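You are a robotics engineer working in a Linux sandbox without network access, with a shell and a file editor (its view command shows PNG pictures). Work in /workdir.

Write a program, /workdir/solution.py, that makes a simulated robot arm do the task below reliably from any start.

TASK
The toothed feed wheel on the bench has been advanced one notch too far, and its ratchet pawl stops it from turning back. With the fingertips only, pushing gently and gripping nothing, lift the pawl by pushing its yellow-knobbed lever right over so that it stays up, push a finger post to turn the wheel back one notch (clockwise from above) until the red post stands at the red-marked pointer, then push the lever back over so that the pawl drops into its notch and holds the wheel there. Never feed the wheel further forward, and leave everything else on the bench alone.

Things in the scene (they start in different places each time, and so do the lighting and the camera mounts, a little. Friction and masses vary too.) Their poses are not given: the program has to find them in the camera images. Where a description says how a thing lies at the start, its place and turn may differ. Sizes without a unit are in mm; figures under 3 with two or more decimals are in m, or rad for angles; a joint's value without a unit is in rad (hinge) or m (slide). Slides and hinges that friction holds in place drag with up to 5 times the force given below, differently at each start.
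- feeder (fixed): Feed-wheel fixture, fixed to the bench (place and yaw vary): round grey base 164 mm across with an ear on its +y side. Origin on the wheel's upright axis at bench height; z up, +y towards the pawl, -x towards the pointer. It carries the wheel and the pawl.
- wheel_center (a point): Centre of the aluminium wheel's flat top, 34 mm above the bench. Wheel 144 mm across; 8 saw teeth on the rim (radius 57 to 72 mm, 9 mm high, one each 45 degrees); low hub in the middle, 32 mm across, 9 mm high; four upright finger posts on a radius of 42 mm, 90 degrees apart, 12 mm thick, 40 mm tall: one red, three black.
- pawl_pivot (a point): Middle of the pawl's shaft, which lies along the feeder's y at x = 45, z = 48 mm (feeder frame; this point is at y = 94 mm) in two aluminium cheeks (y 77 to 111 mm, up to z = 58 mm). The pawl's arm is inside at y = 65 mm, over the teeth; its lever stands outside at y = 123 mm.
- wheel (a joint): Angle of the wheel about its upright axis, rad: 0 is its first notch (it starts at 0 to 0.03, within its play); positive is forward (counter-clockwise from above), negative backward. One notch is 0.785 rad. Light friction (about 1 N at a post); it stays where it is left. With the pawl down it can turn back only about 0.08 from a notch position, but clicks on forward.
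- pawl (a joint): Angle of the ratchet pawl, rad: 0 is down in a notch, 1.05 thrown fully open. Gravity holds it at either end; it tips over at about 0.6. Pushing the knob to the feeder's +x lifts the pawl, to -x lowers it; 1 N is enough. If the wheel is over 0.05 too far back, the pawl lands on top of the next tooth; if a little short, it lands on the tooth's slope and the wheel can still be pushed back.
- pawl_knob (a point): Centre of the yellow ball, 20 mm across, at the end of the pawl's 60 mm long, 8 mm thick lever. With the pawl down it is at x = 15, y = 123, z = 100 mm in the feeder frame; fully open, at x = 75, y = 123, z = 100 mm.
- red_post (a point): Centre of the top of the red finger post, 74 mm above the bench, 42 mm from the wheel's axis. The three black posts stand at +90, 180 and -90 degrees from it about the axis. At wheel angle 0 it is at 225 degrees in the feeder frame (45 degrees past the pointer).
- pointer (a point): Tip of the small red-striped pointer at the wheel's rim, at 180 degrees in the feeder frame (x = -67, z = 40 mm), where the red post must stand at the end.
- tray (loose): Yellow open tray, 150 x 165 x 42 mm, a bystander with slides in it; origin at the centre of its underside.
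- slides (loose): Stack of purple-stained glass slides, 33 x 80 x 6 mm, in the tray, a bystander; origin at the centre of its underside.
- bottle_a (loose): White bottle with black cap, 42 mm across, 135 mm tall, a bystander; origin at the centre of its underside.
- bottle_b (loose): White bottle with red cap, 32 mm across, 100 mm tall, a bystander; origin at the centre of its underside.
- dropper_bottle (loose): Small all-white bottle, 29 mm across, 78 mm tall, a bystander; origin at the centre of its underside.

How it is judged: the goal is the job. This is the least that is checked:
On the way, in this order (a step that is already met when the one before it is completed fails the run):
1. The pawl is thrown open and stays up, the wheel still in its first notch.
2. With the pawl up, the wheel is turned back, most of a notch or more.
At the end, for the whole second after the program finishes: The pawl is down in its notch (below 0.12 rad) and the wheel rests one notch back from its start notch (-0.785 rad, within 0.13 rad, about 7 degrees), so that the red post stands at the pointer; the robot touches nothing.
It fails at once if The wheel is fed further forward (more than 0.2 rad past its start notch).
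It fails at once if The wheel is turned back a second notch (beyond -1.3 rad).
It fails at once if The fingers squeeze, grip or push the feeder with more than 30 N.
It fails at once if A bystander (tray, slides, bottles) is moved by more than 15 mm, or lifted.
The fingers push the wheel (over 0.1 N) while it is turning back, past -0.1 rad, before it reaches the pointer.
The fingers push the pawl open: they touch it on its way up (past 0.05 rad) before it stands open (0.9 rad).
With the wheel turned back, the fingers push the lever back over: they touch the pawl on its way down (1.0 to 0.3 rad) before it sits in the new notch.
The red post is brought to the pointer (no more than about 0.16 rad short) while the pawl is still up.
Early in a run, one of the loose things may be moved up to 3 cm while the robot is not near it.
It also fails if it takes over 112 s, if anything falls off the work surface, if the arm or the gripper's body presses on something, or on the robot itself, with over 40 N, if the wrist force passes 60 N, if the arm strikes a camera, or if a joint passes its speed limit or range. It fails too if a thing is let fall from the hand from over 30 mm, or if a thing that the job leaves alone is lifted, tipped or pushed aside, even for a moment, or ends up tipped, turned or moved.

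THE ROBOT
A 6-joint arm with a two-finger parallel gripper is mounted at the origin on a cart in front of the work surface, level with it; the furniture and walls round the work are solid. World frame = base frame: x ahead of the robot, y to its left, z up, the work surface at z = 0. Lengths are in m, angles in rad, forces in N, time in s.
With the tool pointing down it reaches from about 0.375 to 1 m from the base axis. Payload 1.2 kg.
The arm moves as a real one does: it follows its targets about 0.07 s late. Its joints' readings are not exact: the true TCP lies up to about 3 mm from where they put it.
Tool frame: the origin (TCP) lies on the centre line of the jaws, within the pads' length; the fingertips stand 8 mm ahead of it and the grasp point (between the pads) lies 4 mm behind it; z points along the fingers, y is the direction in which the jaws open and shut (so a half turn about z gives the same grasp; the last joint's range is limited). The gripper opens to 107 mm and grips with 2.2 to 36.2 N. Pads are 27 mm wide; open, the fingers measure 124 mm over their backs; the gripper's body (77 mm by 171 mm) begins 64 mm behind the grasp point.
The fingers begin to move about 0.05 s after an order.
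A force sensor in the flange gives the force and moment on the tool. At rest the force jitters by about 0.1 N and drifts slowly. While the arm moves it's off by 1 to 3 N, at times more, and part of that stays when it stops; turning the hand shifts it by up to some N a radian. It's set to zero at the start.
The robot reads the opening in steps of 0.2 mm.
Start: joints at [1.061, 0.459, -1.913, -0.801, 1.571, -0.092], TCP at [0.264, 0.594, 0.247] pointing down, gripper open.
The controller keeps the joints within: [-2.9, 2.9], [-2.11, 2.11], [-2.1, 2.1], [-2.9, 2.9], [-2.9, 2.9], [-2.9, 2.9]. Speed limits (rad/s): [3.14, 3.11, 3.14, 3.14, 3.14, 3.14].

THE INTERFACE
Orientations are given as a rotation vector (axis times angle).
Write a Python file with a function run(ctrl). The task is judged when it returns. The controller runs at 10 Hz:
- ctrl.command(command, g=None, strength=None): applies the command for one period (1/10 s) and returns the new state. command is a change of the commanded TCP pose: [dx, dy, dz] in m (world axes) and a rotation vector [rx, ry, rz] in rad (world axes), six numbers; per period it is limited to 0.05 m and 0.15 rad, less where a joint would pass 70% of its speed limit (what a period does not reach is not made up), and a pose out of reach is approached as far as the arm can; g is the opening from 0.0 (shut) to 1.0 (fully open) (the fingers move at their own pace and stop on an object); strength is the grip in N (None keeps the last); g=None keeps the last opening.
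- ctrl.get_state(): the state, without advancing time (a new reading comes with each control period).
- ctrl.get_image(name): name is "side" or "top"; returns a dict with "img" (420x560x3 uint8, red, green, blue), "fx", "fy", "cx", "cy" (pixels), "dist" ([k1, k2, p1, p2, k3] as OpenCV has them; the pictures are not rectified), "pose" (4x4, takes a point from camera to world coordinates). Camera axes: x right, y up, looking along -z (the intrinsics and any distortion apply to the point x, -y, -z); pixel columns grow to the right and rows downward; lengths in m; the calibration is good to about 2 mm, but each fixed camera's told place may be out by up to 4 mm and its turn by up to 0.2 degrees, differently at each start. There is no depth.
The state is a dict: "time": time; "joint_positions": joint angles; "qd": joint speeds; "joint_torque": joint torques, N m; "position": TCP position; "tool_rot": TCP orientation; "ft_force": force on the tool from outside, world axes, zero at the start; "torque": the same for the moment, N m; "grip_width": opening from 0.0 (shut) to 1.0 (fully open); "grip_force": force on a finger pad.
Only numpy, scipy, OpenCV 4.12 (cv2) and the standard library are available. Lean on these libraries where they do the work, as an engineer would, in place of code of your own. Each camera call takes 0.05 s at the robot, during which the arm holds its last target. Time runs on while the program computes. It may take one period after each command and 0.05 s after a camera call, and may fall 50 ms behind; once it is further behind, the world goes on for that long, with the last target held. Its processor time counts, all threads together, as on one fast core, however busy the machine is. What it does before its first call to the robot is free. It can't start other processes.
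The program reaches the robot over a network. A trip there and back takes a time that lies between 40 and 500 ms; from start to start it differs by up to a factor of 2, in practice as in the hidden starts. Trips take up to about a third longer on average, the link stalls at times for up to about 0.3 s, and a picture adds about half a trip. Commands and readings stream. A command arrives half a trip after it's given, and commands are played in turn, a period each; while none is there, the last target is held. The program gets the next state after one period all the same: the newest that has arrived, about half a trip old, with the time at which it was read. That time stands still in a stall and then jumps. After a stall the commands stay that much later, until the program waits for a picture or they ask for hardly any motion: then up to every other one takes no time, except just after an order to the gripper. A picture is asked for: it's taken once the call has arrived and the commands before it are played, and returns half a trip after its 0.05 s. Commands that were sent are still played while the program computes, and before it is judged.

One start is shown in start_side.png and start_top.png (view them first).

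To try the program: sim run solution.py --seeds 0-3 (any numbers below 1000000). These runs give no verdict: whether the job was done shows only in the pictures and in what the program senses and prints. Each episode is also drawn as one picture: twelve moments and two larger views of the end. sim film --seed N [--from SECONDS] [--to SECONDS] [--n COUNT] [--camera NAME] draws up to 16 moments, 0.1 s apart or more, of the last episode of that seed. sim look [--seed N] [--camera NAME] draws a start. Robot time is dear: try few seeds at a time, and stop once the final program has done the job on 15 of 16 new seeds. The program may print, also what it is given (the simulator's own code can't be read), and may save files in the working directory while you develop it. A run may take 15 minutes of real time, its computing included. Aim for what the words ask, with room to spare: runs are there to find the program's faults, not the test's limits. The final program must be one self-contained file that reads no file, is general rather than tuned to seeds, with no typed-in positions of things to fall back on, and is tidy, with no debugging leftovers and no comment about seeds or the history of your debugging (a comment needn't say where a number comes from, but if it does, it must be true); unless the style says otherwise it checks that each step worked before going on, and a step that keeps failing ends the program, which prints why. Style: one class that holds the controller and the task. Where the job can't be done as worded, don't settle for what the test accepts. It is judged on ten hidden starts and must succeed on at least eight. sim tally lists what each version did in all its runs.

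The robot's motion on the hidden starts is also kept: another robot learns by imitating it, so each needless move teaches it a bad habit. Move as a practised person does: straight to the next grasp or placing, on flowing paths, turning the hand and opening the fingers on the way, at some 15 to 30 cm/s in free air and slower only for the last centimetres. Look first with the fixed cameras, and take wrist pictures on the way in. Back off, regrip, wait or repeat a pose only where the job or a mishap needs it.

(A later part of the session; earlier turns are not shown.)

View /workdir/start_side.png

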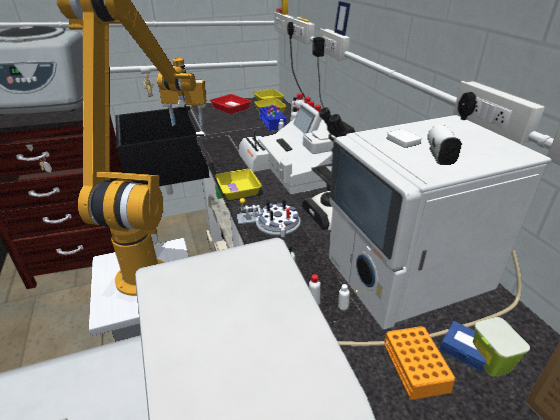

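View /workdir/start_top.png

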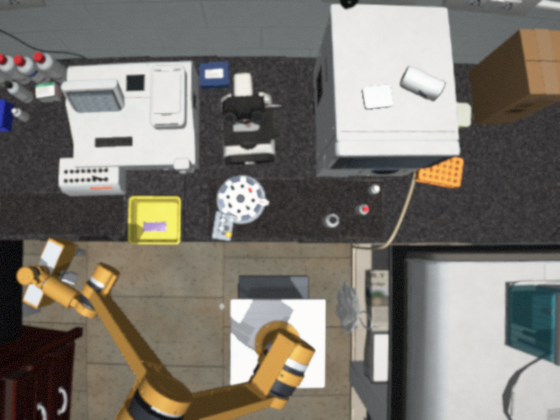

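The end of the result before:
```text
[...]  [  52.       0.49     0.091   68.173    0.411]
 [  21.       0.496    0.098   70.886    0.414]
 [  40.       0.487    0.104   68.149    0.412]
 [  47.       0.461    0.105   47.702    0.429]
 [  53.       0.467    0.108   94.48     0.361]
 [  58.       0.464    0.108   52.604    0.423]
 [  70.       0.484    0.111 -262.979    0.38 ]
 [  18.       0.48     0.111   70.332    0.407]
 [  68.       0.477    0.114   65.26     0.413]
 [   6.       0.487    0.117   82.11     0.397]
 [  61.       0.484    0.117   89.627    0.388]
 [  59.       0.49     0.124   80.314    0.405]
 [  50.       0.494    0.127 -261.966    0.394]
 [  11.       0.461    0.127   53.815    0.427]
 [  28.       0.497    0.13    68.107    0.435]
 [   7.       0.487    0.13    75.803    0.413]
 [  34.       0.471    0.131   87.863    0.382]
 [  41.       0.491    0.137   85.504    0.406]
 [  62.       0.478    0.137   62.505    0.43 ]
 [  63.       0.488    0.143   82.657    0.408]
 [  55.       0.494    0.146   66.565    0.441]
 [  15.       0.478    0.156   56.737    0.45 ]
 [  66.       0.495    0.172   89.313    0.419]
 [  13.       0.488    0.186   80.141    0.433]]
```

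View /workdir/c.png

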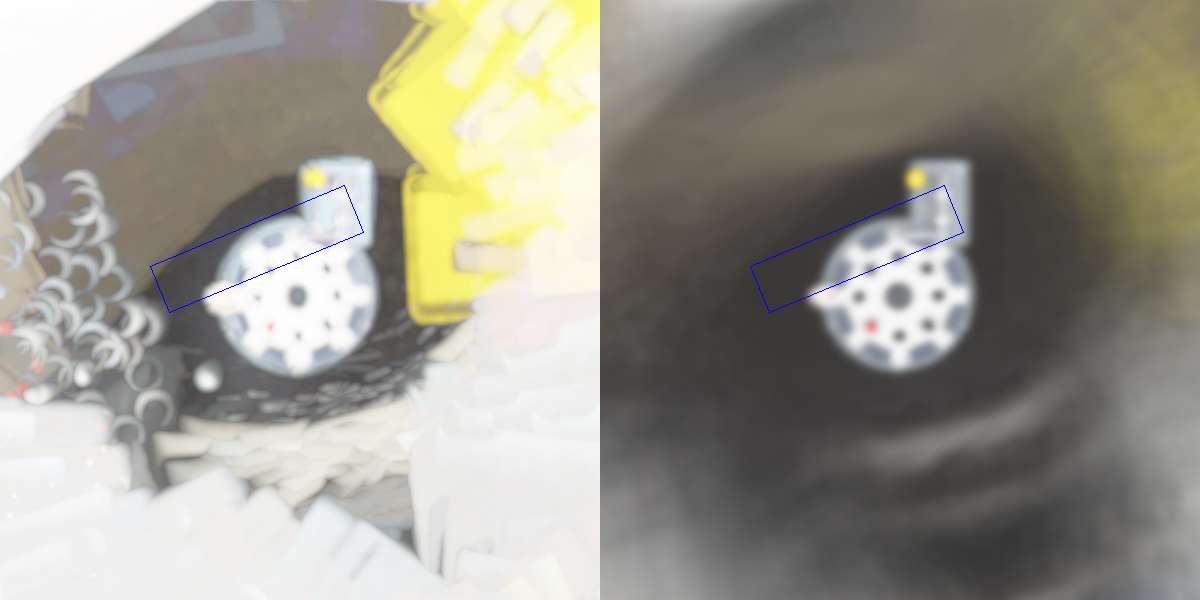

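```bash
cd /workdir; cat > solution.py <<'E'
"""Turn a ratcheted feed wheel back one notch, pushing with the shut fingers.

The fixed cameras give the feeder's pose.  The hand throws the pawl open, pushes a finger
post while the top camera gauges the wheel by its teeth, and throws the pawl shut again.
Units are m, rad, s and N.  Points on the feeder are given in the feeder's frame.
"""
import cv2
import numpy as np
from scipy.optimize import brentq
from scipy.spatial.transform import Rotation, Slerp

# The feeder.
NOTCH = np.pi / 4
PIVOT = np.array([0.045, 0.123, 0.048])     # where the lever meets the pawl's shaft
LEVER, LEVER_LEAN, KNOB_RADIUS = 0.060, np.pi / 6, 0.010
PAWL_OPEN, PAWL_SEATED = 1.05, 0.10
POST_CIRCLE, POST_RADIUS, POST_TOP = 0.042, 0.006, 0.074
RED_POST, PUSHED_POST = np.radians(225), np.radians(135)    # bearings at the start
WHEEL_TOP, TOOTH_HEIGHT, HUB_TOP = 0.034, 0.040, 0.043

# The arm, fitted to its joint and TCP readings.
SHOULDER_Z, SIDE_OFFSET = 0.2636, 0.060
UPPER_ARM, FOREARM, WRIST_LINK, TOOL_LENGTH = 0.5184, 0.3791, 0.1538, 0.2098
JOINT_LIMITS = np.array([2.9, 2.11, 2.1, 2.9, 2.9, 2.9])
FINGER_HALF, TIP_AHEAD = 0.0085, 0.008      # half the shut fingers' thickness; tips past the TCP

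# The motion.
PERIOD = 0.1
FREE_SPEED, NEAR_SPEED, PUSH_SPEED, FINE_SPEED = 0.25, 0.12, 0.05, 0.025
TURN_SPEED, JOINT_SPEED = 1.3, 1.6
BLEND = 0.4             # time over which corners, starts and stops are rounded
WRIST_REACH = 0.505     # the hand tilts to keep the wrist this close, clear of the instruments
MAX_TILT = np.radians(30)
POST_LEAN = np.radians(8)   # lifts the trailing end of the gripper's body over the bottles
KNOB_DEPTH, POST_DEPTH = 0.013, 0.018       # how far the fingertips reach past the contact
GAP = 0.013             # room left when the fingers come down beside something
OVER_KNOB = 0.040       # lift that takes the fingertips over the knob
FORCE_LIMIT = 15.0
WHEEL_TOLERANCE = 0.03
TRIES = 3


class StepFailed(Exception):
    """A step of the job did not work; the message says why."""


def heading(angle):
    """Horizontal unit vector(s) at the given bearing(s)."""
    return np.stack([np.cos(angle), np.sin(angle), np.zeros_like(angle)], axis=-1)


def wrap(angle, period=2 * np.pi):
    return (angle + period / 2) % period - period / 2


def knob_at(pawl):
    """Centre of the knob at the given pawl angle(s)."""
    lean = np.asarray(pawl) - LEVER_LEAN
    return PIVOT + LEVER * np.stack([np.sin(lean), np.zeros_like(lean), np.cos(lean)], axis=-1)


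def camera_matrix(view):
    return np.array([[view["fx"], 0, view["cx"]], [0, view["fy"], view["cy"]], [0, 0, 1]])


def sample(view, channel, points):
    """Values of an image-sized array where the view sees the given world points."""
    pose = np.asarray(view["pose"])
    local = (points.reshape(-1, 3) - pose[:3, 3]) @ pose[:3, :3] * [1, -1, -1]
    pixels = cv2.projectPoints(local, np.zeros(3), np.zeros(3), camera_matrix(view),
                               np.asarray(view["dist"], float))[0]
    pixels = pixels.reshape(-1, points.shape[-2], 2).astype(np.float32)
    return cv2.remap(channel, pixels, None, cv2.INTER_LINEAR).reshape(points.shape[:-1])


def back_project(view, pixel, height):
    """World point at the given height that the view sees at the pixel."""
    pose = np.asarray(view["pose"])
    x, y = cv2.undistortPoints(np.array([[pixel]], float), camera_matrix(view),
                               np.asarray(view["dist"], float))[0, 0]
    ray = pose[:3, :3] @ [x, -y, -1]
    return pose[:3, 3] + ray * (height - pose[2, 3]) / ray[2]


def channel(view, weights):
    """Weighted sum of the red, green and blue of a view."""
    return view["img"].astype(np.float32) @ np.float32(weights)


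GREY, YELLOW, RED = (1 / 3, 1 / 3, 1 / 3), (-1, 2, -1), (1, -2, 1)


def yellow_balls(view):
    """World positions of the round yellow blobs that could be the knob with the pawl down."""
    mask = cv2.inRange(cv2.cvtColor(view["img"], cv2.COLOR_RGB2HSV), (21, 90, 90), (36, 255, 255))
    yellow = np.maximum(channel(view, YELLOW), 0)
    balls = []
    for left, top, width, height, area in cv2.connectedComponentsWithStats(mask)[2][1:]:
        if area < 10 or abs(width - height) > 2 or min(left, top) < 1:
            continue
        moments = cv2.moments(yellow[top - 1:top + height + 1, left - 1:left + width + 1])
        pixel = (left - 1 + moments["m10"] / moments["m00"],
                 top - 1 + moments["m01"] / moments["m00"])
        ball = back_project(view, pixel, knob_at(0.0)[2])
        distance = np.linalg.norm(ball - np.asarray(view["pose"])[:3, 3])
        if 0.8 < np.sqrt(area / np.pi) * distance / view["fx"] / KNOB_RADIUS < 1.35:
            balls.append(ball)
    return balls


def forward(q):
    """TCP position and orientation at the given joint angles."""
    upper, fore = q[1], q[1] - q[2]
    link = fore + q[3] - np.pi / 2
    rotation = Rotation.from_euler("ZYX", [q[0], link, q[4] + np.pi / 2]) \
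        * Rotation.from_euler("z", q[5])
    radial = UPPER_ARM * np.sin(upper) + FOREARM * np.sin(fore) + WRIST_LINK * np.cos(link)
    height = UPPER_ARM * np.cos(upper) + FOREARM * np.cos(fore) - WRIST_LINK * np.sin(link)
    head = Rotation.from_euler("z", q[0]).apply([radial, SIDE_OFFSET, SHOULDER_Z + height])
    return head + rotation.apply([0, 0, TOOL_LENGTH]), rotation


def folded_wrist(position, rotation):
    """Base angle, link pitch, joints 5 and 6 and the wrist's (radial, height) from the shoulder,
    for a TCP pose reached with the wrist link folded back towards the base."""
    head = position - rotation.apply([0, 0, TOOL_LENGTH])
    radial = np.sqrt(head[0] ** 2 + head[1] ** 2 - SIDE_OFFSET ** 2)
    base = np.arctan2(head[1], head[0]) - np.arctan2(SIDE_OFFSET, radial)
    pitch, roll, spin = (Rotation.from_euler("ZY", [base, np.pi]).inv() * rotation).as_euler("YXZ")
    wrist = (radial + WRIST_LINK * np.cos(pitch), head[2] - SHOULDER_Z - WRIST_LINK * np.sin(pitch))
    return base, pitch + np.pi, roll - np.pi / 2, spin, wrist


def inverse(position, rotation):
    """Joint angles of a TCP pose, wrist folded back: only so does the hand reach the feeder
    pointing down."""
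    base, link, roll, spin, (radial, height) = folded_wrist(position, rotation)
    cosine = (radial ** 2 + height ** 2 - UPPER_ARM ** 2 - FOREARM ** 2) / (2 * UPPER_ARM * FOREARM)
    bend = np.arccos(np.clip(cosine, -1, 1))
    upper = np.arctan2(radial, height) \
        - np.arctan2(FOREARM * np.sin(bend), UPPER_ARM + FOREARM * np.cos(bend))
    q = np.array([base, upper, -bend, link + np.pi / 2 - upper - bend, roll, spin])
    if abs(cosine) > 1 or np.any(np.abs(q) > JOINT_LIMITS):
        raise StepFailed(f"the arm cannot reach {np.round(position, 3)}")
    return q


class RatchetJob:
    """Holds the controller and does the job."""

    def __init__(self, ctrl):
        self.ctrl = ctrl
        self.q = np.array(ctrl.get_state()["joint_positions"])  # joints of the commanded pose
        self.origin = self.frame = None                         # the feeder's pose
        self.camera_bias = np.zeros(3)      # the feeder's best place less the top camera's
        self.tooth = self.tooth_phase = None
        self.post_lag = 0.0                 # extra travel that the post is found to need

    # Seeing

    def seen(self, view, colour, points):
        """Colour values in a top view at points on the feeder."""
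        world = self.origin + points @ self.frame.as_matrix().T
        return sample(view, channel(view, colour), world)

    def find_feeder(self):
        """Pose the feeder from the yellow knob and the dark hub on the bright wheel."""
        top = self.ctrl.get_image("top")
        grey = channel(top, GREY)
        down = knob_at(0.0)
        span = np.hypot(*down[:2])
        circle = heading(np.linspace(0, 2 * np.pi, 12, endpoint=False))
        best, knob, hub = 0.0, None, None
        for ball in yellow_balls(top):
            centres = ball + span * heading(np.radians(np.arange(0, 360, 2.0)))
            centres[:, 2] = HUB_TOP
            dark, bright, bench = (sample(top, grey, centres[:, None] + radius * circle)
                                   for radius in (0.008, 0.027, 0.100))
            score = bright.min(1) - np.maximum(dark.max(1), np.median(bench, 1))
            if score.max() > best:
                best, knob, hub = score.max(), ball, centres[score.argmax()]
        if best < 25:
            raise StepFailed("the top camera does not show the wheel and the yellow knob")

        grid = np.mgrid[-25:26, -25:26, 0:1].reshape(3, -1).T * 0.001
        grid = grid[np.linalg.norm(grid, axis=1) < 0.025]
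        for _ in range(3):
            values = sample(top, grey, hub + grid)
            darkness = np.maximum(0.9 * np.percentile(values, 85) - values, 0)
            hub = hub + darkness @ grid / darkness.sum()
        if abs(np.hypot(*(knob - hub)[:2]) - span) > 0.005:
            raise StepFailed("the knob is not where a lowered pawl would hold it")
        self.origin = hub * [1, 1, 0]
        self.frame = Rotation.from_euler(
            "z", np.arctan2(*(knob - hub)[1::-1]) - np.arctan2(down[1], down[0]))

        rim = self.rim(top)
        self.tooth = np.median(np.stack(np.split(rim, 8, axis=1)), axis=0)
        self.tooth_phase = self.teeth(rim)
        if self.tooth_phase is None:
            raise StepFailed("the wheel's teeth cannot be made out")

        # The side camera's calibration error is independent, so its fix is averaged in.  It
        # looks in at a slant, which makes it weak along its line of sight.
        side = self.ctrl.get_image("side")
        for ball in yellow_balls(side):
            if np.linalg.norm(ball - knob) < 0.02:
                ray = knob - np.asarray(side["pose"])[:3, 3]
                ray /= np.linalg.norm(ray)
                weight = np.eye(2) - np.outer(ray[:2], ray[:2])
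                self.camera_bias[:2] = np.linalg.solve(np.eye(2) + weight,
                                                       weight @ (ball - knob)[:2])

    def rim(self, view):
        """The toothed rim unrolled: one row per radius, one column per half degree."""
        points = np.linspace(0.052, 0.068, 6)[:, None, None] \
            * heading(np.radians(np.arange(0, 360, 0.5))) + [0, 0, TOOTH_HEIGHT]
        return self.seen(view, GREY, points)

    def teeth(self, rim):
        """Bearing of the teeth, modulo a notch, from the stretches of rim that are in view."""
        width = self.tooth.shape[1]
        match = cv2.matchTemplate(np.hstack([rim, rim[:, :width - 1]]), self.tooth,
                                  cv2.TM_CCOEFF_NORMED)[0]
        if match.max() < 0.85:
            return None
        peaks = np.flatnonzero((match > max(0.85, match.max() - 0.05))
                               & (match >= np.roll(match, 1)) & (match > np.roll(match, -1)))
        return np.angle(np.exp(2j * np.pi * peaks / width).sum()) / 8

    def wheel_angle(self, view, expected):
        """How far the wheel has turned since the start, taken within half a notch of expected."""
        phase = self.teeth(self.rim(view))
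        if phase is None:
            raise StepFailed("the wheel's teeth are hidden from the top camera")
        return expected + wrap(phase - self.tooth_phase - expected, NOTCH)

    def red_post_angle(self, view):
        """The wheel's angle from the red post: coarse, but it tells the notches apart."""
        angles = np.radians(np.arange(-180, 180.0))
        red = self.seen(view, RED, POST_CIRCLE * heading(RED_POST + angles) + [0, 0, POST_TOP])
        if red.max() < 40:
            raise StepFailed("the red post is hidden from the top camera")
        return angles[red.argmax()]

    def pawl_angle(self, view):
        """The pawl's angle, from where the knob stands on its arc."""
        angles = np.arange(-0.2, PAWL_OPEN + 0.2, 0.01)
        knobs = knob_at(angles)[:, None]
        circle = heading(np.linspace(0, 2 * np.pi, 16, endpoint=False))
        contrast = self.seen(view, YELLOW, knobs + 0.008 * circle).mean(1) \
            - np.median(self.seen(view, YELLOW, knobs + 0.016 * circle), 1)
        if contrast.max() < 20:
            raise StepFailed("the knob is hidden from the top camera")
        return angles[contrast.argmax()]

    # Moving

    def to_world(self, point):
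        return self.origin + self.camera_bias + self.frame.apply(point)

    def hand(self, bearing, point, lean=0.0):
        """Orientation that turns the fingers' backs square to a push along the bearing, tilted
        about that line as far as keeps the wrist drawn in when the hand is at the point."""
        def tilted(tilt):
            return self.frame * Rotation.from_euler("ZYX", [bearing, lean, -tilt]) \
                * Rotation.from_euler("ZY", [-np.pi / 2, np.pi])

        def excess(tilt):
            return folded_wrist(self.to_world(point), tilted(tilt))[4][0] - WRIST_REACH

        if excess(0.0) < 0:
            return tilted(0.0)
        return tilted(MAX_TILT if excess(MAX_TILT) > 0 else brentq(excess, 0.0, MAX_TILT))

    def pushing(self, point, rotation, depth):
        """TCP pose with the point on the fingers' centre line, the tips a depth beyond it."""
        return self.to_world(point) + rotation.apply([0, 0, depth - TIP_AHEAD]), rotation

    def plan(self, legs):
        """Joint angles, one row per period, along legs of (pose, speed), corners rounded.
        Legs are straight, except that the one that folds the wrist runs in joint space."""
        path, times = [self.q], [0.0]
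        for (goal, goal_rotation), speed in legs:
            start, start_rotation = forward(path[-1])
            shares = np.linspace(0, 1, 3 + int(np.linalg.norm(goal - start) / 0.015))[1:]
            if path[-1][4] > 0:
                points = path[-1] + np.outer(shares, inverse(goal, goal_rotation) - path[-1])
            else:
                turn = Slerp([0, 1], Rotation.concatenate([start_rotation, goal_rotation]))
                points = [inverse(start + s * (goal - start), turn(s)) for s in shares]
            for q in points:
                position, rotation = forward(q)
                times.append(times[-1] + max(
                    np.linalg.norm(position - start) / speed,
                    (rotation * start_rotation.inv()).magnitude() / TURN_SPEED,
                    np.abs(q - path[-1]).max() / JOINT_SPEED))
                path.append(q)
                start, start_rotation = position, rotation
        ticks = np.arange(1, np.ceil((times[-1] + BLEND) / PERIOD) + 1) * PERIOD
        window = ticks[:, None] - np.linspace(0, BLEND, 17)
        return np.stack([np.interp(window, times, joint).mean(1)
                         for joint in np.transpose(path)], axis=1)

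    def command(self, q):
        (start, start_rotation), (goal, goal_rotation) = forward(self.q), forward(q)
        self.q = q
        step = np.r_[goal - start, (goal_rotation * start_rotation.inv()).as_rotvec()]
        return self.ctrl.command(step, g=0.0, strength=5.0)

    def move(self, legs):
        for q in self.plan(legs):
            self.command(q)

    # The job

    def knob_stroke(self, start, end):
        """Legs that come down behind the knob and push it from one pawl angle to another."""
        rotation = self.hand(0.0, knob_at(PAWL_OPEN / 2))
        along = np.sign(end - start) * heading(0.0)
        behind = (KNOB_RADIUS + FINGER_HALF) * along
        ready = knob_at(start) - behind - GAP * along
        pushed = knob_at(end) - behind
        pushed[2] = ready[2]
        return [(self.pushing(ready, rotation, KNOB_DEPTH - OVER_KNOB), FREE_SPEED),
                (self.pushing(ready, rotation, KNOB_DEPTH), NEAR_SPEED),
                (self.pushing(pushed, rotation, KNOB_DEPTH), PUSH_SPEED)]

    def at_post(self, wheel, gap=0.0, lift=0.0):
        """Pose with the fingers a gap behind the post that stands at the given wheel angle."""
        bearing = PUSHED_POST - NOTCH / 2 - np.pi / 2
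        top = np.array([0, 0, POST_TOP])
        rotation = self.hand(bearing, top + POST_CIRCLE * heading(PUSHED_POST - NOTCH / 2),
                             POST_LEAN)
        point = top + POST_CIRCLE * heading(PUSHED_POST + wheel) \
            - (POST_RADIUS + FINGER_HALF + gap - self.post_lag) * heading(bearing)
        return self.pushing(point, rotation, POST_DEPTH - lift)

    def work(self):
        self.find_feeder()
        legs = self.knob_stroke(0.0, 0.86)
        self.move(legs)
        rotation = legs[-1][0][1]
        self.move([(self.pushing(knob_at(0.0) - [0.035, 0.015, 0], rotation, KNOB_DEPTH / 2), FREE_SPEED),
                   (self.at_post(0.0, GAP, 0.040), FREE_SPEED),
                   (self.at_post(0.0, GAP), NEAR_SPEED)])
        print("pawl", self.pawl_angle(self.ctrl.get_image("top")))
        wheel = 0.0
        for goal, speed in ((-0.5, PUSH_SPEED), (-NOTCH, FINE_SPEED)):
            self.move([(self.at_post(goal), speed)])
            wheel = self.wheel_angle(self.ctrl.get_image("top"), goal)
            self.post_lag += (wheel - goal) * POST_CIRCLE
            print("wheel", wheel, self.post_lag)
        legs = self.knob_stroke(PAWL_OPEN, 0.3)
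        self.move([(self.at_post(wheel, 0.008, 0.01), NEAR_SPEED), (self.at_post(wheel, 0.008, 0.075), FREE_SPEED)] + legs)
        self.move([(self.pushing(PIVOT + [0.03, 0, 0.10], rotation, 0), FREE_SPEED),
                   (self.pushing(PIVOT + [0.12, -0.02, 0.12], rotation, 0), FREE_SPEED)])
        view = self.ctrl.get_image("top")
        print(self.pawl_angle(view), self.wheel_angle(view, -NOTCH), self.red_post_angle(view))


def run(ctrl):
    try:
        RatchetJob(ctrl).work()
    except StepFailed as failure:
        print("Stopped:", failure)
E
cat > off.py <<'E'
import pickle,glob,time,numpy as np,cv2
import solution as S
from solution import *
np.set_printoptions(precision=3,suppress=True,linewidth=150)
log,ims=pickle.load(open('data/hover.pkl','rb'))
print('fk',max(np.abs(forward(s['joint_positions'])[0]-s['position']).max() for s,_ in log),max((forward(s['joint_positions'])[1]*Rotation.from_rotvec(s['tool_rot']).inv()).magnitude() for s,_ in log))
q=np.array([.1,.6,-1.9,2.1,-1.4,.3]);print(inverse(*forward(q)))
class C:
    def __init__(s,d): s.d=d
    def get_state(s): return s.d['state']
    def get_image(s,n): return s.d[n]
for f in sorted(glob.glob('data/g*')):
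    d=pickle.load(open(f,'rb'));j=RatchetJob(C(d));t=time.process_time();j.find_feeder();print(time.process_time()-t,j.origin,j.frame.as_rotvec(degrees=True),j.camera_bias*1e3,j.tooth_phase)
    v=d['top2'];print(j.pawl_angle(v),j.wheel_angle(v,0),j.red_post_angle(v))
for t,s,_ in ims:
    for fn in (j.pawl_angle,lambda v:j.wheel_angle(v,0),j.red_post_angle):
        try: print(round(fn(t),3),end=' ')
        except StepFailed as e: print('hidden',end=' ')
    print()
t=time.process_time();P=j.plan(j.knob_stroke(0,.86));print(time.process_time()-t)
for q in P[::2]: print(q,forward(q)[0])
E
python3 off.py
```

```text
fk 5.143363473547602e-05 1.641639517381113e-15
[ 0.1  0.6 -1.9  2.1 -1.4  0.3]
0.016774198000000018 [ 0.469 -0.024  0.   ] [ 0.     0.    41.648] [-2.03   0.762  0.   ] -5.480584239227793e-17
0.010000000000000175 0.0 0.0
0.010981925000000059 [0.477 0.07  0.   ] [ 0.     0.    67.125] [ 3.264 -1.853  0.   ] 0.0012425665221069777
-0.01999999999999985 -0.0012486478974448878 0.0
-0.01 -0.002 0.0 
-0.01 -0.001 0.0 
0.02 0.014 0.0 
hidden -0.001 0.0 
hidden -0.001 0.0 
hidden -0.004 0.0 
-0.01 -0.002 0.0 
Traceback (most recent call last):
  File "/workdir/off.py", line 20, in <module>
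    t=time.process_time();P=j.plan(j.knob_stroke(0,.86));print(time.process_time()-t)
                            ~~~~~~^^^^^^^^^^^^^^^^^^^^^^
  File "/workdir/solution.py", line 288, in plan
    points = path[-1] + np.outer(shares, inverse(goal, goal_rotation) - path[-1])
                                         ~~~~~~~^^^^^^^^^^^^^^^^^^^^^
  File "/workdir/solution.py", line 144, in inverse
    raise StepFailed(f"the arm cannot reach {np.round(position, 3)}")
solution.StepFailed: the arm cannot reach [0.348 0.106 0.132]
```

```bash
cd /workdir; cat >> off.py <<'E'
E
sed -i 's/^t=time.process_time();P=/for (p,r),_ in j.knob_stroke(0,.86): print(p,r.as_matrix(),folded_wrist(p,r))\n&/' off.py; python3 off.py 2>&1 | tail -22
```

```text
hidden -0.001 0.0 
hidden -0.004 0.0 
-0.01 -0.002 0.0 
[0.348 0.106 0.132] [[-0.849  0.389  0.357]
 [ 0.358  0.921 -0.151]
 [-0.387 -0.    -0.922]] (np.float64(0.2686848843352639), np.float64(2.822864203952622), np.float64(-1.3284513587200566), np.float64(0.6287866524262471), (np.float64(0.4458417060584511), np.float64(0.11023346681666793)))
[0.362 0.1   0.095] [[-0.849  0.389  0.357]
 [ 0.358  0.921 -0.151]
 [-0.387 -0.    -0.922]] (np.float64(0.2378321280415995), np.float64(2.815780907902297), np.float64(-1.3382238210934156), np.float64(0.5986773869425831), (np.float64(0.4559615396806773), np.float64(0.07439141872386629)))
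[0.387 0.158 0.095] [[-0.849  0.389  0.357]
 [ 0.358  0.921 -0.151]
 [-0.387 -0.    -0.922]] (np.float64(0.3803279484601494), np.float64(2.851124657419828), np.float64(-1.2949334671094057), np.float64(0.7389668910701782), (np.float64(0.5071369413516653), np.float64(0.06921185248706949)))
Traceback (most recent call last):
  File "/workdir/off.py", line 21, in <module>
    t=time.process_time();P=j.plan(j.knob_stroke(0,.86));print(time.process_time()-t)
                            ~~~~~~^^^^^^^^^^^^^^^^^^^^^^
  File "/workdir/solution.py", line 288, in plan
    points = path[-1] + np.outer(shares, inverse(goal, goal_rotation) - path[-1])
                                         ~~~~~~~^^^^^^^^^^^^^^^^^^^^^
  File "/workdir/solution.py", line 144, in inverse
    raise StepFailed(f"the arm cannot reach {np.round(position, 3)}")
solution.StepFailed: the arm cannot reach [0.348 0.106 0.132]
```

```bash
cd /workdir; python3 - <<'E'
s=open('solution.py').read()
s=s.replace("rotation = self.hand(0.0, knob_at(PAWL_OPEN / 2))","rotation = self.hand(0.0, knob_at(0.0) - (KNOB_RADIUS + FINGER_HALF + GAP) * heading(0.0))")
s=s.replace("""self.hand(bearing, top + POST_CIRCLE * heading(PUSHED_POST - NOTCH / 2),
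                             POST_LEAN)""","""self.hand(bearing, top + POST_CIRCLE * heading(PUSHED_POST + NOTCH / 2),
                             POST_LEAN)""")
s=s.replace("WRIST_REACH = 0.505","WRIST_REACH = 0.50 ")
open('solution.py','w').write(s)
E
python3 off.py | tail -32
cat > clear.py <<'E'
import numpy as np, itertools
from solution import *
np.set_printoptions(precision=3,suppress=True,linewidth=170)
Q0=np.array([1.0606,.4591,-1.9133,-.8,1.5708,-.0924])
class C:
    def get_state(s): return {'joint_positions':Q0}
def boxd(P,lo,hi): return np.linalg.norm(np.maximum(0,np.maximum(lo-P,P-hi)),axis=-1)
G=np.array(list(itertools.product([-.025,0,.025],np.linspace(-.086,.086,9),[-.068,-.12,-.17])))
G=np.vstack([G,[[-.085,y,-.07] for y in(-.02,.02)]])
F=np.array(list(itertools.product([-.0135,0,.0135],[-.0085,.0085],[.008,-.01,-.03])))
def run(x,y,yaw):
    j=RatchetJob(C());j.origin=np.array([x,y,0]);j.frame=Rotation.from_euler('z',yaw,degrees=True)
    qs=[];j.command=lambda q:(qs.append(q),setattr(j,'q',q))
    j.find_feeder=lambda:None;j.ctrl.get_image=lambda n:None
    j.pawl_angle=lambda v:0;j.wheel_angle=lambda v,e:e;j.red_post_angle=lambda v:0
    import io,contextlib
    with contextlib.redirect_stdout(io.StringIO()): j.work()
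    return j,qs
def check(j,qs):
    o=[];bot=[]
    for q in qs:
        p,r=forward(q);R1=Rotation.from_euler('z',q[0]);a2=q[1];a3=a2-q[2]
        W=np.array([UPPER_ARM*np.sin(a2)+FOREARM*np.sin(a3),0,SHOULDER_Z+UPPER_ARM*np.cos(a2)+FOREARM*np.cos(a3)])
        M=R1.apply([W+[0,y,0] for y in(-.04,0,.07)]);B=p+r.apply(G);Bf=j.frame.inv().apply(B-j.origin)
        bot.append(Bf)
        o.append([min(boxd(M,np.array([.56,-.5,0]),np.array([1,-.125,.42])).min()-.033,boxd(B,np.array([.56,-.5,0]),np.array([1,-.125,.42])).min()),
          boxd(M,np.array([.61,0,0]),np.array([1,.2,.41])).min()-.033,
          boxd(np.vstack([B,p]),np.array([.5,.22,0]),np.array([1,.7,.16])).min(),
          np.linalg.norm(Bf-knob_at(1.05),axis=1).min()-.01,(p+r.apply(F))[:,2].min(),2.1+q[2],2.9-q[3]])
    b=np.vstack(bot);b=j.origin+j.frame.apply(b);low=b[b[:,2]<.137]
    return np.min(o,0),round(j.origin[1]-low[:,1].min(),3),len(qs)/10
if __name__=='__main__':
  print('instr micro analyser knob tipz elbow q4')
  for c in [(.478,-.042,37),(.501,-.033,49),(.501,-.029,62),(.498,.003,94),(.479,.026,97),(.46,.056,45),(.467,.108,95),(.461,.127,54),(.495,.172,89),(.488,.186,80),(.478,.156,57),(.5,.17,45),(.46,.05,98)]:
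    try: print(c,*check(*run(*c)))
    except StepFailed as e: print(c,e)
E
python3 clear.py
```

```text
[0.386 0.158 0.095] [[-0.913  0.389  0.125]
 [ 0.385  0.921 -0.053]
 [-0.136 -0.    -0.991]] (np.float64(0.2885738007261428), np.float64(3.0360312694150724), np.float64(-1.4844363250602906), np.float64(0.6832485557586894), (np.float64(0.5455250376856154), np.float64(0.05546774322359814)))
0.0038817300000000277
[ 1.058  0.46  -1.913 -0.793  1.563 -0.091] [0.266 0.591 0.244]
[ 1.043  0.462 -1.915 -0.744  1.51  -0.08 ] [0.279 0.572 0.235]
[ 1.013  0.468 -1.917 -0.653  1.409 -0.058] [0.302 0.534 0.222]
[ 0.98   0.474 -1.919 -0.55   1.297 -0.035] [0.325 0.49  0.211]
[ 0.945  0.48  -1.922 -0.443  1.179 -0.01 ] [0.346 0.445 0.206]
[ 0.909  0.486 -1.925 -0.33   1.055  0.016] [0.366 0.4   0.205]
[ 0.87   0.493 -1.928 -0.209  0.921  0.044] [0.386 0.353 0.209]
[ 0.827  0.501 -1.931 -0.076  0.776  0.075] [0.405 0.308 0.218]
[ 0.779  0.51  -1.934  0.073  0.612  0.109] [0.426 0.264 0.23 ]
[ 0.723  0.52  -1.939  0.248  0.42   0.15 ] [0.45  0.221 0.244]
[ 0.656  0.531 -1.944  0.453  0.195  0.197] [0.477 0.184 0.254]
[ 0.585  0.544 -1.949  0.675 -0.049  0.248] [0.502 0.153 0.251]
[ 0.513  0.557 -1.954  0.898 -0.294  0.3  ] [0.518 0.13  0.233]
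[ 0.443  0.57  -1.96   1.113 -0.53   0.35 ] [0.519 0.112 0.204]
[ 0.377  0.581 -1.964  1.318 -0.755  0.397] [0.502 0.099 0.173]
[ 0.315  0.593 -1.969  1.512 -0.968  0.442] [0.472 0.091 0.146]
[ 0.256  0.603 -1.974  1.694 -1.168  0.484] [0.432 0.09  0.13 ]
[ 0.201  0.614 -1.978  1.862 -1.354  0.523] [0.389 0.095 0.127]
[ 0.165  0.637 -1.982  1.948 -1.47   0.545] [0.364 0.1   0.123]
[ 0.155  0.674 -1.983  1.939 -1.499  0.55 ] [0.36  0.102 0.108]
[ 0.165  0.699 -1.974  1.923 -1.498  0.56 ] [0.363 0.106 0.096]
[ 0.187  0.709 -1.956  1.934 -1.496  0.582] [0.367 0.115 0.095]
[ 0.21   0.716 -1.937  1.948 -1.493  0.605] [0.371 0.124 0.095]
[ 0.232  0.723 -1.916  1.962 -1.491  0.627] [0.375 0.133 0.095]
[ 0.254  0.731 -1.896  1.977 -1.488  0.648] [0.379 0.142 0.095]
[ 0.274  0.739 -1.875  1.992 -1.486  0.668] [0.383 0.151 0.095]
[ 0.286  0.744 -1.862  2.001 -1.485  0.68 ] [0.385 0.157 0.095]
[ 0.289  0.745 -1.859  2.003 -1.484  0.683] [0.386 0.158 0.095]
instr micro analyser knob tipz elbow q4
(0.478, -0.042, 37) [ 0.046 -0.033  0.003  0.015  0.051  0.06   0.572] 0.071 12.7
(0.501, -0.033, 49) [ 0.04  -0.033  0.002  0.015  0.051  0.072  0.585] 0.094 12.9
(0.501, -0.029, 62) [ 0.034 -0.033  0.033  0.015  0.051  0.074  0.591] 0.115 13.2
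(0.498, 0.003, 94) [0.013 0.046 0.035 0.015 0.051 0.052 0.741] 0.152 13.5
(0.479, 0.026, 97) the arm cannot reach [ 0.417 -0.008  0.13 ]
(0.46, 0.056, 45) [0.11  0.05  0.008 0.014 0.051 0.059 0.553] 0.08 12.5
(0.467, 0.108, 95) [0.047 0.053 0.022 0.014 0.051 0.046 0.598] 0.149 13.1
(0.461, 0.127, 54) [0.183 0.076 0.032 0.015 0.051 0.059 0.548] 0.103 12.4
(0.495, 0.172, 89) [0.117 0.061 0.02  0.015 0.051 0.105 0.667] 0.149 12.8
(0.488, 0.186, 80) [0.166 0.07  0.016 0.015 0.051 0.114 0.639] 0.14 12.6
(0.478, 0.156, 57) [0.205 0.061 0.026 0.015 0.051 0.123 0.515] 0.107 12.3
(0.5, 0.17, 45) [0.251 0.023 0.    0.015 0.051 0.188 0.267] 0.087 12.3
(0.46, 0.05, 98) [0.037 0.062 0.029 0.014 0.051 0.029 0.661] 0.149 13.3
```

```bash
cd /workdir; python3 - <<'E'
s=open('solution.py').read()
a=s.index("def folded_wrist");b=s.index("class RatchetJob")
s=s[:a]+'''def wrist_angles(position, rotation):
    """Pitch of the wrist link and joints 5 and 6 for a TCP pose, with the link folded back
    towards the base: only so does the hand reach the feeder pointing down."""
    head = position - rotation.apply([0, 0, TOOL_LENGTH])
    base = np.arctan2(head[1], head[0]) - np.arcsin(SIDE_OFFSET / np.hypot(*head[:2]))
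    local = Rotation.from_euler("ZY", [base, np.pi]).inv() * rotation
    return local.as_euler("YXZ") + [np.pi, -np.pi / 2, 0]


def wrist_place(position, angles):
    """Base angle, and the wrist's reach and height from the shoulder."""
    link, roll, _ = angles
    ahead, aside, above = Rotation.from_euler("y", link).apply(
        [WRIST_LINK, SIDE_OFFSET - TOOL_LENGTH * np.cos(roll), -TOOL_LENGTH * np.sin(roll)])
    radial = np.sqrt(position[0] ** 2 + position[1] ** 2 - aside ** 2)
    base = np.arctan2(position[1], position[0]) - np.arctan2(aside, radial)
    return base, radial - ahead, position[2] - above - SHOULDER_Z


def inverse(position, angles):
    """Joint angles for a TCP position and wrist angles, or as near as the elbow bends."""
    base, reach, height = wrist_place(position, angles)
    cosine = (reach ** 2 + height ** 2 - UPPER_ARM ** 2 - FOREARM ** 2) / (2 * UPPER_ARM * FOREARM)
    bend = np.arccos(np.clip(cosine, np.cos(MAX_BEND), 1))
    upper = np.arctan2(reach, height) \\
        - np.arctan2(FOREARM * np.sin(bend), UPPER_ARM + FOREARM * np.cos(bend))
    q = np.array([base, upper, -bend, angles[0] + np.pi / 2 - upper - bend, *angles[1:]])
    if np.any(np.abs(q) > JOINT_LIMITS):
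        raise StepFailed(f"the arm cannot reach {np.round(position, 3)}")
    return q


'''+s[b:]
a=s.index("    # Moving");b=s.index("def run(ctrl)")
s=s[:a]+'''    # Moving

    def to_world(self, point):
        return self.origin + self.camera_bias + self.frame.apply(point)

    def hand(self, bearing, point, lean=0.0):
        """Orientation that turns the fingers' backs square to a push along the bearing, tilted
        about that line as far as keeps the wrist drawn in when the hand is at the point."""
        position = self.to_world(point)

        def tilted(tilt):
            return self.frame * Rotation.from_euler("ZYX", [bearing, lean, -tilt]) \\
                * Rotation.from_euler("ZY", [-np.pi / 2, np.pi])

        def excess(tilt):
            return wrist_place(position, wrist_angles(position, tilted(tilt)))[1] - WRIST_REACH

        if excess(0.0) < 0:
            return tilted(0.0)
        return tilted(MAX_TILT if excess(MAX_TILT) > 0 else brentq(excess, 0.0, MAX_TILT))

    def fingers_at(self, point, rotation, depth):
        """TCP pose with the point on the fingers' centre line and the tips a depth beyond it."""
        return self.to_world(point) + rotation.apply([0, 0, depth - TIP_AHEAD]), rotation

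    def plan(self, legs):
        """Joint angles, one row per period, along straight legs of (pose, speed) with rounded
        corners."""
        path, times = [self.q], [0.0]
        last, last_rotation = forward(self.q)
        for (goal, goal_rotation), speed in legs:
            q = path[-1]
            start = np.r_[last, q[1] - q[2] + q[3] - np.pi / 2, q[4:]]
            end = np.r_[goal, wrist_angles(goal, goal_rotation)]
            for point in np.linspace(start, end, 3 + int(np.linalg.norm(goal - last) / 0.015))[1:]:
                q = inverse(point[:3], point[3:])
                position, rotation = forward(q)
                times.append(times[-1] + max(
                    np.linalg.norm(position - last) / speed,
                    (rotation * last_rotation.inv()).magnitude() / TURN_SPEED,
                    np.abs(q - path[-1]).max() / JOINT_SPEED))
                path.append(q)
                last, last_rotation = position, rotation
        ticks = np.arange(1, np.ceil((times[-1] + BLEND) / PERIOD) + 1) * PERIOD
        window = ticks[:, None] - np.linspace(0, BLEND, 17)
        return np.stack([np.interp(window, times, joint).mean(1)
                         for joint in np.transpose(path)], axis=1)

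    def command(self, q):
        (start, start_rotation), (goal, goal_rotation) = forward(self.q), forward(q)
        self.q = q
        step = np.r_[goal - start, (goal_rotation * start_rotation.inv()).as_rotvec()]
        return self.ctrl.command(step, g=0.0, strength=5.0)

    def move(self, legs):
        """Follow the legs.  A hard contact makes the arm retrace its path to where it was free."""
        for q in self.plan(legs):
            state = self.command(q)
            self.trail.append(q)
            self.forces.append(state["ft_force"])
            off_path = np.abs(np.array(self.trail) - state["joint_positions"]).max(1)
            if off_path.min() > 0.25:
                raise StepFailed("the arm has left its planned path")
            if np.linalg.norm(self.forces[-1] - self.forces[0]) > FORCE_JUMP:
                for back in list(self.trail)[off_path.argmin() // 2:][::-1]:
                    self.command(back)
                raise StepFailed("the hand met something hard")

    # The job

    def push_knob(self, start, end):
        """Come down behind the knob and push it from one pawl angle to another."""
        along = np.sign(end - start) * heading(0.0)
        ready = knob_at(start) - (KNOB_RADIUS + FINGER_HALF + GAP) * along
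        pushed = knob_at(end) - (KNOB_RADIUS + FINGER_HALF) * along
        pushed[2] = ready[2]
        rotation = self.hand(0.0, min(ready, pushed, key=lambda point: point[0]))
        self.move(self.way_out + [
            (self.fingers_at(ready + OVER_KNOB * UP, rotation, KNOB_DEPTH), FREE_SPEED),
            (self.fingers_at(ready, rotation, KNOB_DEPTH), NEAR_SPEED),
            (self.fingers_at(pushed, rotation, KNOB_DEPTH), PUSH_SPEED)])
        return rotation

    def behind_post(self, wheel, gap=0.0, lift=0.0):
        """Pose with the fingers a gap behind the post when the wheel is at the given angle."""
        bearing = PUSHED_POST - NOTCH / 2 - np.pi / 2
        first = POST_CIRCLE * heading(PUSHED_POST + NOTCH / 2) + POST_TOP * UP
        point = POST_CIRCLE * heading(PUSHED_POST + wheel) + (POST_TOP + lift) * UP \\
            - (POST_RADIUS + FINGER_HALF + gap - self.post_lag) * heading(bearing)
        return self.fingers_at(point, self.hand(bearing, first, POST_LEAN), POST_DEPTH)

    def leave_post(self):
        self.way_out = [(self.behind_post(self.wheel, GAP / 2, 0.01), NEAR_SPEED),
                        (self.behind_post(self.wheel, GAP / 2, 0.08), FREE_SPEED)]

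    def open_pawl(self):
        """Throw the pawl open and go on to the post, from where the knob can be seen."""
        for attempt in range(TRIES):
            rotation = self.push_knob(0.0, 0.86 + 0.08 * attempt)
            past_pawl = knob_at(0.0) + [-0.030, -0.020, 0.005]
            self.move([(self.fingers_at(past_pawl, rotation, KNOB_DEPTH), FREE_SPEED),
                       (self.behind_post(self.wheel, GAP, 0.04), FREE_SPEED),
                       (self.behind_post(self.wheel, GAP), NEAR_SPEED)])
            self.leave_post()
            pawl = self.pawl_angle(self.ctrl.get_image("top"))
            if pawl > 0.9:
                return
        raise StepFailed(f"the pawl does not stay open (it is at {pawl:.2f} rad)")

    def turn_wheel(self):
        """Push the post part of the way, to learn where it really meets the fingers, and then
        the rest."""
        for attempt in range(1 + TRIES):
            goal, speed = (WHEEL_GOAL, FINE_SPEED) if attempt else (WHEEL_HALFWAY, PUSH_SPEED)
            self.move([(self.behind_post(goal), speed)])
            before = self.wheel
            self.wheel = self.wheel_angle(self.ctrl.get_image("top"), (before + goal) / 2 - 0.12)
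            self.post_lag += POST_CIRCLE * (np.sin(self.wheel + NOTCH / 2)
                                            - np.sin(goal + NOTCH / 2))
            self.leave_post()
            if self.wheel > -0.1:
                raise StepFailed("the wheel does not move")
            if self.wheel < WHEEL_GOAL + WHEEL_TOLERANCE:
                return
        raise StepFailed(f"the wheel stays short of the pointer (at {self.wheel:.2f} rad)")

    def close_pawl(self):
        """Throw the pawl shut and swing the arm aside, out of the top camera's way."""
        for attempt in range(TRIES):
            self.push_knob(PAWL_OPEN, 0.28 - 0.08 * attempt)
            position, rotation = forward(self.q)
            aside = Rotation.from_euler("z", SWING_ASIDE)
            self.move([((aside.apply(position) + 1.5 * OVER_KNOB * UP, aside * rotation),
                        FREE_SPEED)])
            self.way_out = []
            view = self.ctrl.get_image("top")
            pawl = self.pawl_angle(view)
            if pawl < PAWL_OPEN / 2:
                return view
        raise StepFailed(f"the pawl does not drop (it is at {pawl:.2f} rad)")

    def work(self):
        self.find_feeder()
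        self.open_pawl()
        self.turn_wheel()
        view = self.close_pawl()
        pawl, wheel = self.pawl_angle(view), self.wheel_angle(view, self.red_post_angle(view))
        print(pawl, wheel)


'''+s[b:]
s=s.replace("import Rotation, Slerp","import Rotation").replace("import cv2\n","from collections import deque\n\nimport cv2\n")
s=s.replace("FORCE_LIMIT = 15.0\n","FORCE_JUMP = 15.0\nSWING_ASIDE = 0.3\nWHEEL_HALFWAY, WHEEL_GOAL = -0.45, -0.775\nUP = np.array([0.0, 0.0, 1.0])\n")
s=s.replace("OVER_KNOB = 0.040","OVER_KNOB = 0.050").replace("FINGER_HALF, TIP","MAX_BEND = 2.06\nFINGER_HALF, TIP")
s=s.replace("        self.post_lag = 0.0 ","        self.trail, self.forces = deque([self.q], maxlen=25), deque(maxlen=6)\n        self.way_out = []\n        self.wheel = 0.0\n        self.post_lag = 0.0 ")
open('solution.py','w').write(s)
s=open('clear.py').read()
s=s.replace("j.command=lambda q:(qs.append(q),setattr(j,'q',q))","j.command=lambda q:(qs.append(q),setattr(j,'q',q),{'ft_force':np.zeros(3),'joint_positions':q})[2]")
s=s.replace("j.pawl_angle=lambda v:0;j.wheel_angle=lambda v,e:e;","pa=iter([1.05,0,0]);wa=iter([-.45,-.775,-.775]);j.pawl_angle=lambda v:next(pa);j.wheel_angle=lambda v,e:next(wa);")
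s=s.replace("np.array([.5,.22,0]),np.array([1,.7,.16])).min()","np.array([.57,.22,0]),np.array([1,.7,.17])).min(),boxd(np.vstack([B,p]),np.array([.5,.42,0]),np.array([1,.7,.14])).min(),np.linalg.norm(Bf-knob_at(0),axis=1).min()-.01 if len(o)<45 else 1,np.linalg.norm(j.frame.inv().apply(p+r.apply(F)-j.origin)[:,None]-np.linspace([.045,.065,.048],[.018,.065,.093],6),axis=2).min()-.005")
s=s.replace("analyser knob","analyser rack knob0 fingerpawl knob")
s+='''
  import matplotlib;matplotlib.use('Agg');import matplotlib.pyplot as pl
'''if 0 else '''
  j,qs=run(.477,.07,67)
  for q in qs[::2]: print(q,forward(q)[0],j.frame.inv().apply(forward(q)[0]-j.origin))
'''
open('clear.py','w').write(s)
E
python3 clear.py
```

```text
instr micro analyser rack knob0 fingerpawl knob tipz elbow q4
(0.478, -0.042, 37) [ 0.046 -0.025  0.039  0.148  0.053  0.017  0.015  0.051  0.04   0.802] 0.071 12.6
(0.501, -0.033, 49) [0.039 0.005 0.049 0.139 0.053 0.017 0.015 0.051 0.04  0.93 ] 0.094 12.8
(0.501, -0.029, 62) [0.025 0.036 0.092 0.146 0.053 0.018 0.015 0.051 0.04  0.943] 0.115 13.0
(0.498, 0.003, 94) [0.013 0.062 0.141 0.146 0.053 0.018 0.015 0.051 0.04  0.806] 0.15 13.3
(0.479, 0.026, 97) [0.025 0.06  0.159 0.163 0.053 0.019 0.015 0.051 0.04  0.751] 0.151 13.4
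(0.46, 0.056, 45) [0.11  0.028 0.069 0.109 0.053 0.017 0.015 0.051 0.04  0.765] 0.08 12.5
(0.467, 0.108, 95) [0.047 0.059 0.132 0.171 0.053 0.019 0.015 0.051 0.04  0.796] 0.149 13.1
(0.461, 0.127, 54) [0.183 0.064 0.104 0.074 0.053 0.017 0.015 0.051 0.04  0.755] 0.103 12.4
(0.495, 0.172, 89) [0.117 0.061 0.084 0.144 0.053 0.017 0.015 0.051 0.04  1.012] 0.148 12.7
(0.488, 0.186, 80) [0.166 0.069 0.084 0.117 0.053 0.017 0.015 0.051 0.04  0.992] 0.14 12.6
(0.478, 0.156, 57) [0.205 0.056 0.087 0.055 0.053 0.017 0.015 0.051 0.041 0.726] 0.107 12.4
(0.5, 0.17, 45) [0.251 0.023 0.03  0.002 0.053 0.017 0.015 0.051 0.18  0.489] 0.087 12.5
(0.46, 0.05, 98) [0.031 0.064 0.173 0.174 0.053 0.019 0.015 0.051 0.04  0.754] 0.149 13.3
[ 1.063  0.459 -1.908 -0.782  1.557 -0.09 ] [0.264 0.592 0.245] [0.397 0.4   0.245]
[ 1.078  0.462 -1.877 -0.662  1.464 -0.07 ] [0.267 0.577 0.24 ] [0.385 0.392 0.24 ]
[ 1.107  0.477 -1.829 -0.458  1.292 -0.034] [0.272 0.549 0.234] [0.36  0.376 0.234]
[ 1.137  0.503 -1.799 -0.271  1.106  0.005] [0.277 0.518 0.228] [0.334 0.359 0.228]
[ 1.164  0.532 -1.801 -0.117  0.919  0.044] [0.283 0.488 0.223] [0.309 0.341 0.223]
[ 1.186  0.558 -1.837  0.009  0.729  0.084] [0.289 0.457 0.217] [0.283 0.324 0.217]
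[ 1.198  0.577 -1.903  0.115  0.534  0.125] [0.296 0.426 0.212] [0.257 0.306 0.212]
[ 1.198  0.589 -1.989  0.219  0.33   0.168] [0.303 0.395 0.207] [0.232 0.287 0.207]
[ 1.177  0.596 -2.047  0.367  0.113  0.213] [0.317 0.376 0.204] [0.219 0.267 0.204]
[ 1.125  0.593 -2.06   0.589 -0.121  0.262] [0.34  0.367 0.203] [0.22  0.242 0.203]
[ 1.033  0.565 -2.06   0.863 -0.371  0.314] [0.364 0.346 0.201] [0.21  0.212 0.201]
[ 0.908  0.525 -2.06   1.139 -0.61   0.365] [0.381 0.306 0.195] [0.18  0.181 0.195]
[ 0.77   0.497 -2.06   1.371 -0.817  0.408] [0.385 0.257 0.186] [0.136 0.158 0.186]
[ 0.627  0.49  -2.06   1.557 -0.999  0.446] [0.379 0.209 0.174] [0.089 0.144 0.174]
[ 0.475  0.506 -2.056  1.717 -1.172  0.482] [0.366 0.164 0.16 ] [0.043 0.139 0.16 ]
[ 0.321  0.545 -2.028  1.868 -1.337  0.517] [0.357 0.13  0.15 ] [0.009 0.134 0.15 ]
[ 0.202  0.598 -1.988  1.975 -1.458  0.542] [0.357 0.11  0.141] [-0.01   0.127  0.141]
[ 0.155  0.648 -1.976  1.983 -1.505  0.552] [0.358 0.103 0.123] [-0.016  0.122  0.123]
[ 0.159  0.685 -1.98   1.942 -1.505  0.556] [0.359 0.104 0.104] [-0.015  0.122  0.104]
[ 0.174  0.705 -1.971  1.932 -1.504  0.57 ] [0.361 0.11  0.095] [-0.008  0.122  0.095]
[ 0.197  0.713 -1.952  1.945 -1.502  0.592] [0.365 0.119 0.095] [0.002 0.122 0.095]
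[ 0.219  0.72  -1.932  1.96  -1.5    0.614] [0.369 0.128 0.095] [0.012 0.122 0.095]
[ 0.241  0.728 -1.912  1.974 -1.498  0.636] [0.373 0.138 0.095] [0.022 0.122 0.095]
[ 0.262  0.736 -1.891  1.989 -1.495  0.658] [0.377 0.147 0.095] [0.032 0.122 0.095]
[ 0.281  0.743 -1.871  2.003 -1.493  0.678] [0.38  0.155 0.095] [0.041 0.122 0.095]
[ 0.291  0.747 -1.86   2.01  -1.492  0.688] [0.382 0.16  0.095] [0.046 0.122 0.095]
[ 0.283  0.745 -1.864  2.008 -1.493  0.681] [0.382 0.157 0.095] [0.043 0.121 0.095]
[ 0.221  0.728 -1.895  1.986 -1.499  0.615] [0.382 0.132 0.097] [0.02  0.112 0.097]
[ 0.121  0.692 -1.94   1.913 -1.495  0.438] [0.39  0.092 0.1  ] [-0.014  0.088  0.1  ]
[ 0.038  0.651 -1.972  1.789 -1.474  0.179] [0.415 0.056 0.102] [-0.037  0.051  0.102]
[-0.008  0.64  -1.993  1.673 -1.455 -0.013] [0.436 0.032 0.096] [-0.051  0.023  0.096]
[-0.021  0.666 -2.005  1.602 -1.449 -0.07 ] [0.442 0.025 0.079] [-0.055  0.015  0.079]
[-0.021  0.69  -2.01   1.574 -1.449 -0.07 ] [0.442 0.025 0.067] [-0.055  0.015  0.067]
[-0.021  0.694 -2.01   1.57  -1.449 -0.07 ] [0.442 0.025 0.065] [-0.055  0.015  0.065]
[-0.013  0.694 -2.01   1.571 -1.446 -0.063] [0.442 0.028 0.065] [-0.052  0.016  0.065]
[ 0.008  0.695 -2.007  1.574 -1.437 -0.044] [0.441 0.035 0.065] [-0.046  0.019  0.065]
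[ 0.036  0.698 -2.004  1.579 -1.426 -0.018] [0.44  0.045 0.065] [-0.037  0.024  0.065]
[ 0.059  0.699 -2.001  1.583 -1.416  0.003] [0.44  0.053 0.065] [-0.03   0.028  0.065]
[ 0.068  0.7   -2.     1.585 -1.412  0.011] [0.439 0.057 0.065] [-0.027  0.03   0.065]
[ 0.069  0.7   -1.999  1.585 -1.411  0.013] [0.439 0.057 0.065] [-0.026  0.03   0.065]
[ 0.076  0.702 -1.996  1.588 -1.409  0.019] [0.44  0.06  0.065] [-0.024  0.03   0.065]
[ 0.088  0.704 -1.99   1.594 -1.404  0.03 ] [0.441 0.064 0.065] [-0.019  0.031  0.065]
[ 0.099  0.707 -1.984  1.599 -1.399  0.04 ] [0.442 0.068 0.065] [-0.015  0.032  0.065]
[ 0.104  0.708 -1.981  1.601 -1.397  0.045] [0.442 0.07  0.065] [-0.013  0.032  0.065]
[ 0.102  0.705 -1.982  1.604 -1.398  0.043] [0.442 0.069 0.067] [-0.014  0.032  0.067]
[ 0.093  0.67  -1.977  1.642 -1.402  0.035] [0.443 0.066 0.084] [-0.017  0.03   0.084]
[ 0.101  0.608 -1.958  1.726 -1.398  0.056] [0.442 0.069 0.12 ] [-0.015  0.032  0.12 ]
[ 0.178  0.581 -1.929  1.807 -1.365  0.203] [0.436 0.096 0.142] [0.008 0.048 0.142]
[ 0.309  0.602 -1.892  1.865 -1.309  0.458] [0.425 0.142 0.145] [0.046 0.076 0.145]
[ 0.436  0.637 -1.847  1.916 -1.253  0.707] [0.415 0.187 0.144] [0.083 0.103 0.144]
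[ 0.503  0.675 -1.825  1.923 -1.223  0.843] [0.409 0.212 0.132] [0.104 0.118 0.132]
[ 0.512  0.711 -1.831  1.883 -1.219  0.862] [0.407 0.215 0.111] [0.106 0.121 0.111]
[ 0.505  0.728 -1.849  1.846 -1.221  0.854] [0.406 0.211 0.098] [0.102 0.121 0.098]
[ 0.491  0.722 -1.873  1.823 -1.226  0.839] [0.402 0.202 0.095] [0.093 0.121 0.095]
[ 0.474  0.711 -1.898  1.803 -1.231  0.822] [0.398 0.193 0.095] [0.083 0.121 0.095]
[ 0.457  0.7   -1.923  1.783 -1.236  0.804] [0.394 0.184 0.095] [0.073 0.121 0.095]
[ 0.439  0.69  -1.948  1.763 -1.241  0.787] [0.39  0.175 0.095] [0.063 0.121 0.095]
[ 0.423  0.681 -1.969  1.745 -1.246  0.772] [0.387 0.167 0.095] [0.054 0.121 0.095]
[ 0.416  0.676 -1.979  1.737 -1.248  0.764] [0.385 0.163 0.095] [0.049 0.121 0.095]
[ 0.422  0.672 -1.981  1.74  -1.248  0.764] [0.383 0.165 0.097] [0.051 0.123 0.097]
[ 0.474  0.647 -1.98   1.766 -1.248  0.764] [0.373 0.184 0.11 ] [0.064 0.14  0.11 ]
[ 0.569  0.602 -1.971  1.819 -1.248  0.764] [0.352 0.218 0.134] [0.087 0.172 0.134]
[ 0.662  0.564 -1.952  1.876 -1.248  0.764] [0.332 0.25  0.157] [0.109 0.204 0.157]
[ 0.709  0.547 -1.938  1.908 -1.248  0.764] [0.321 0.267 0.169] [0.12  0.221 0.169]
```

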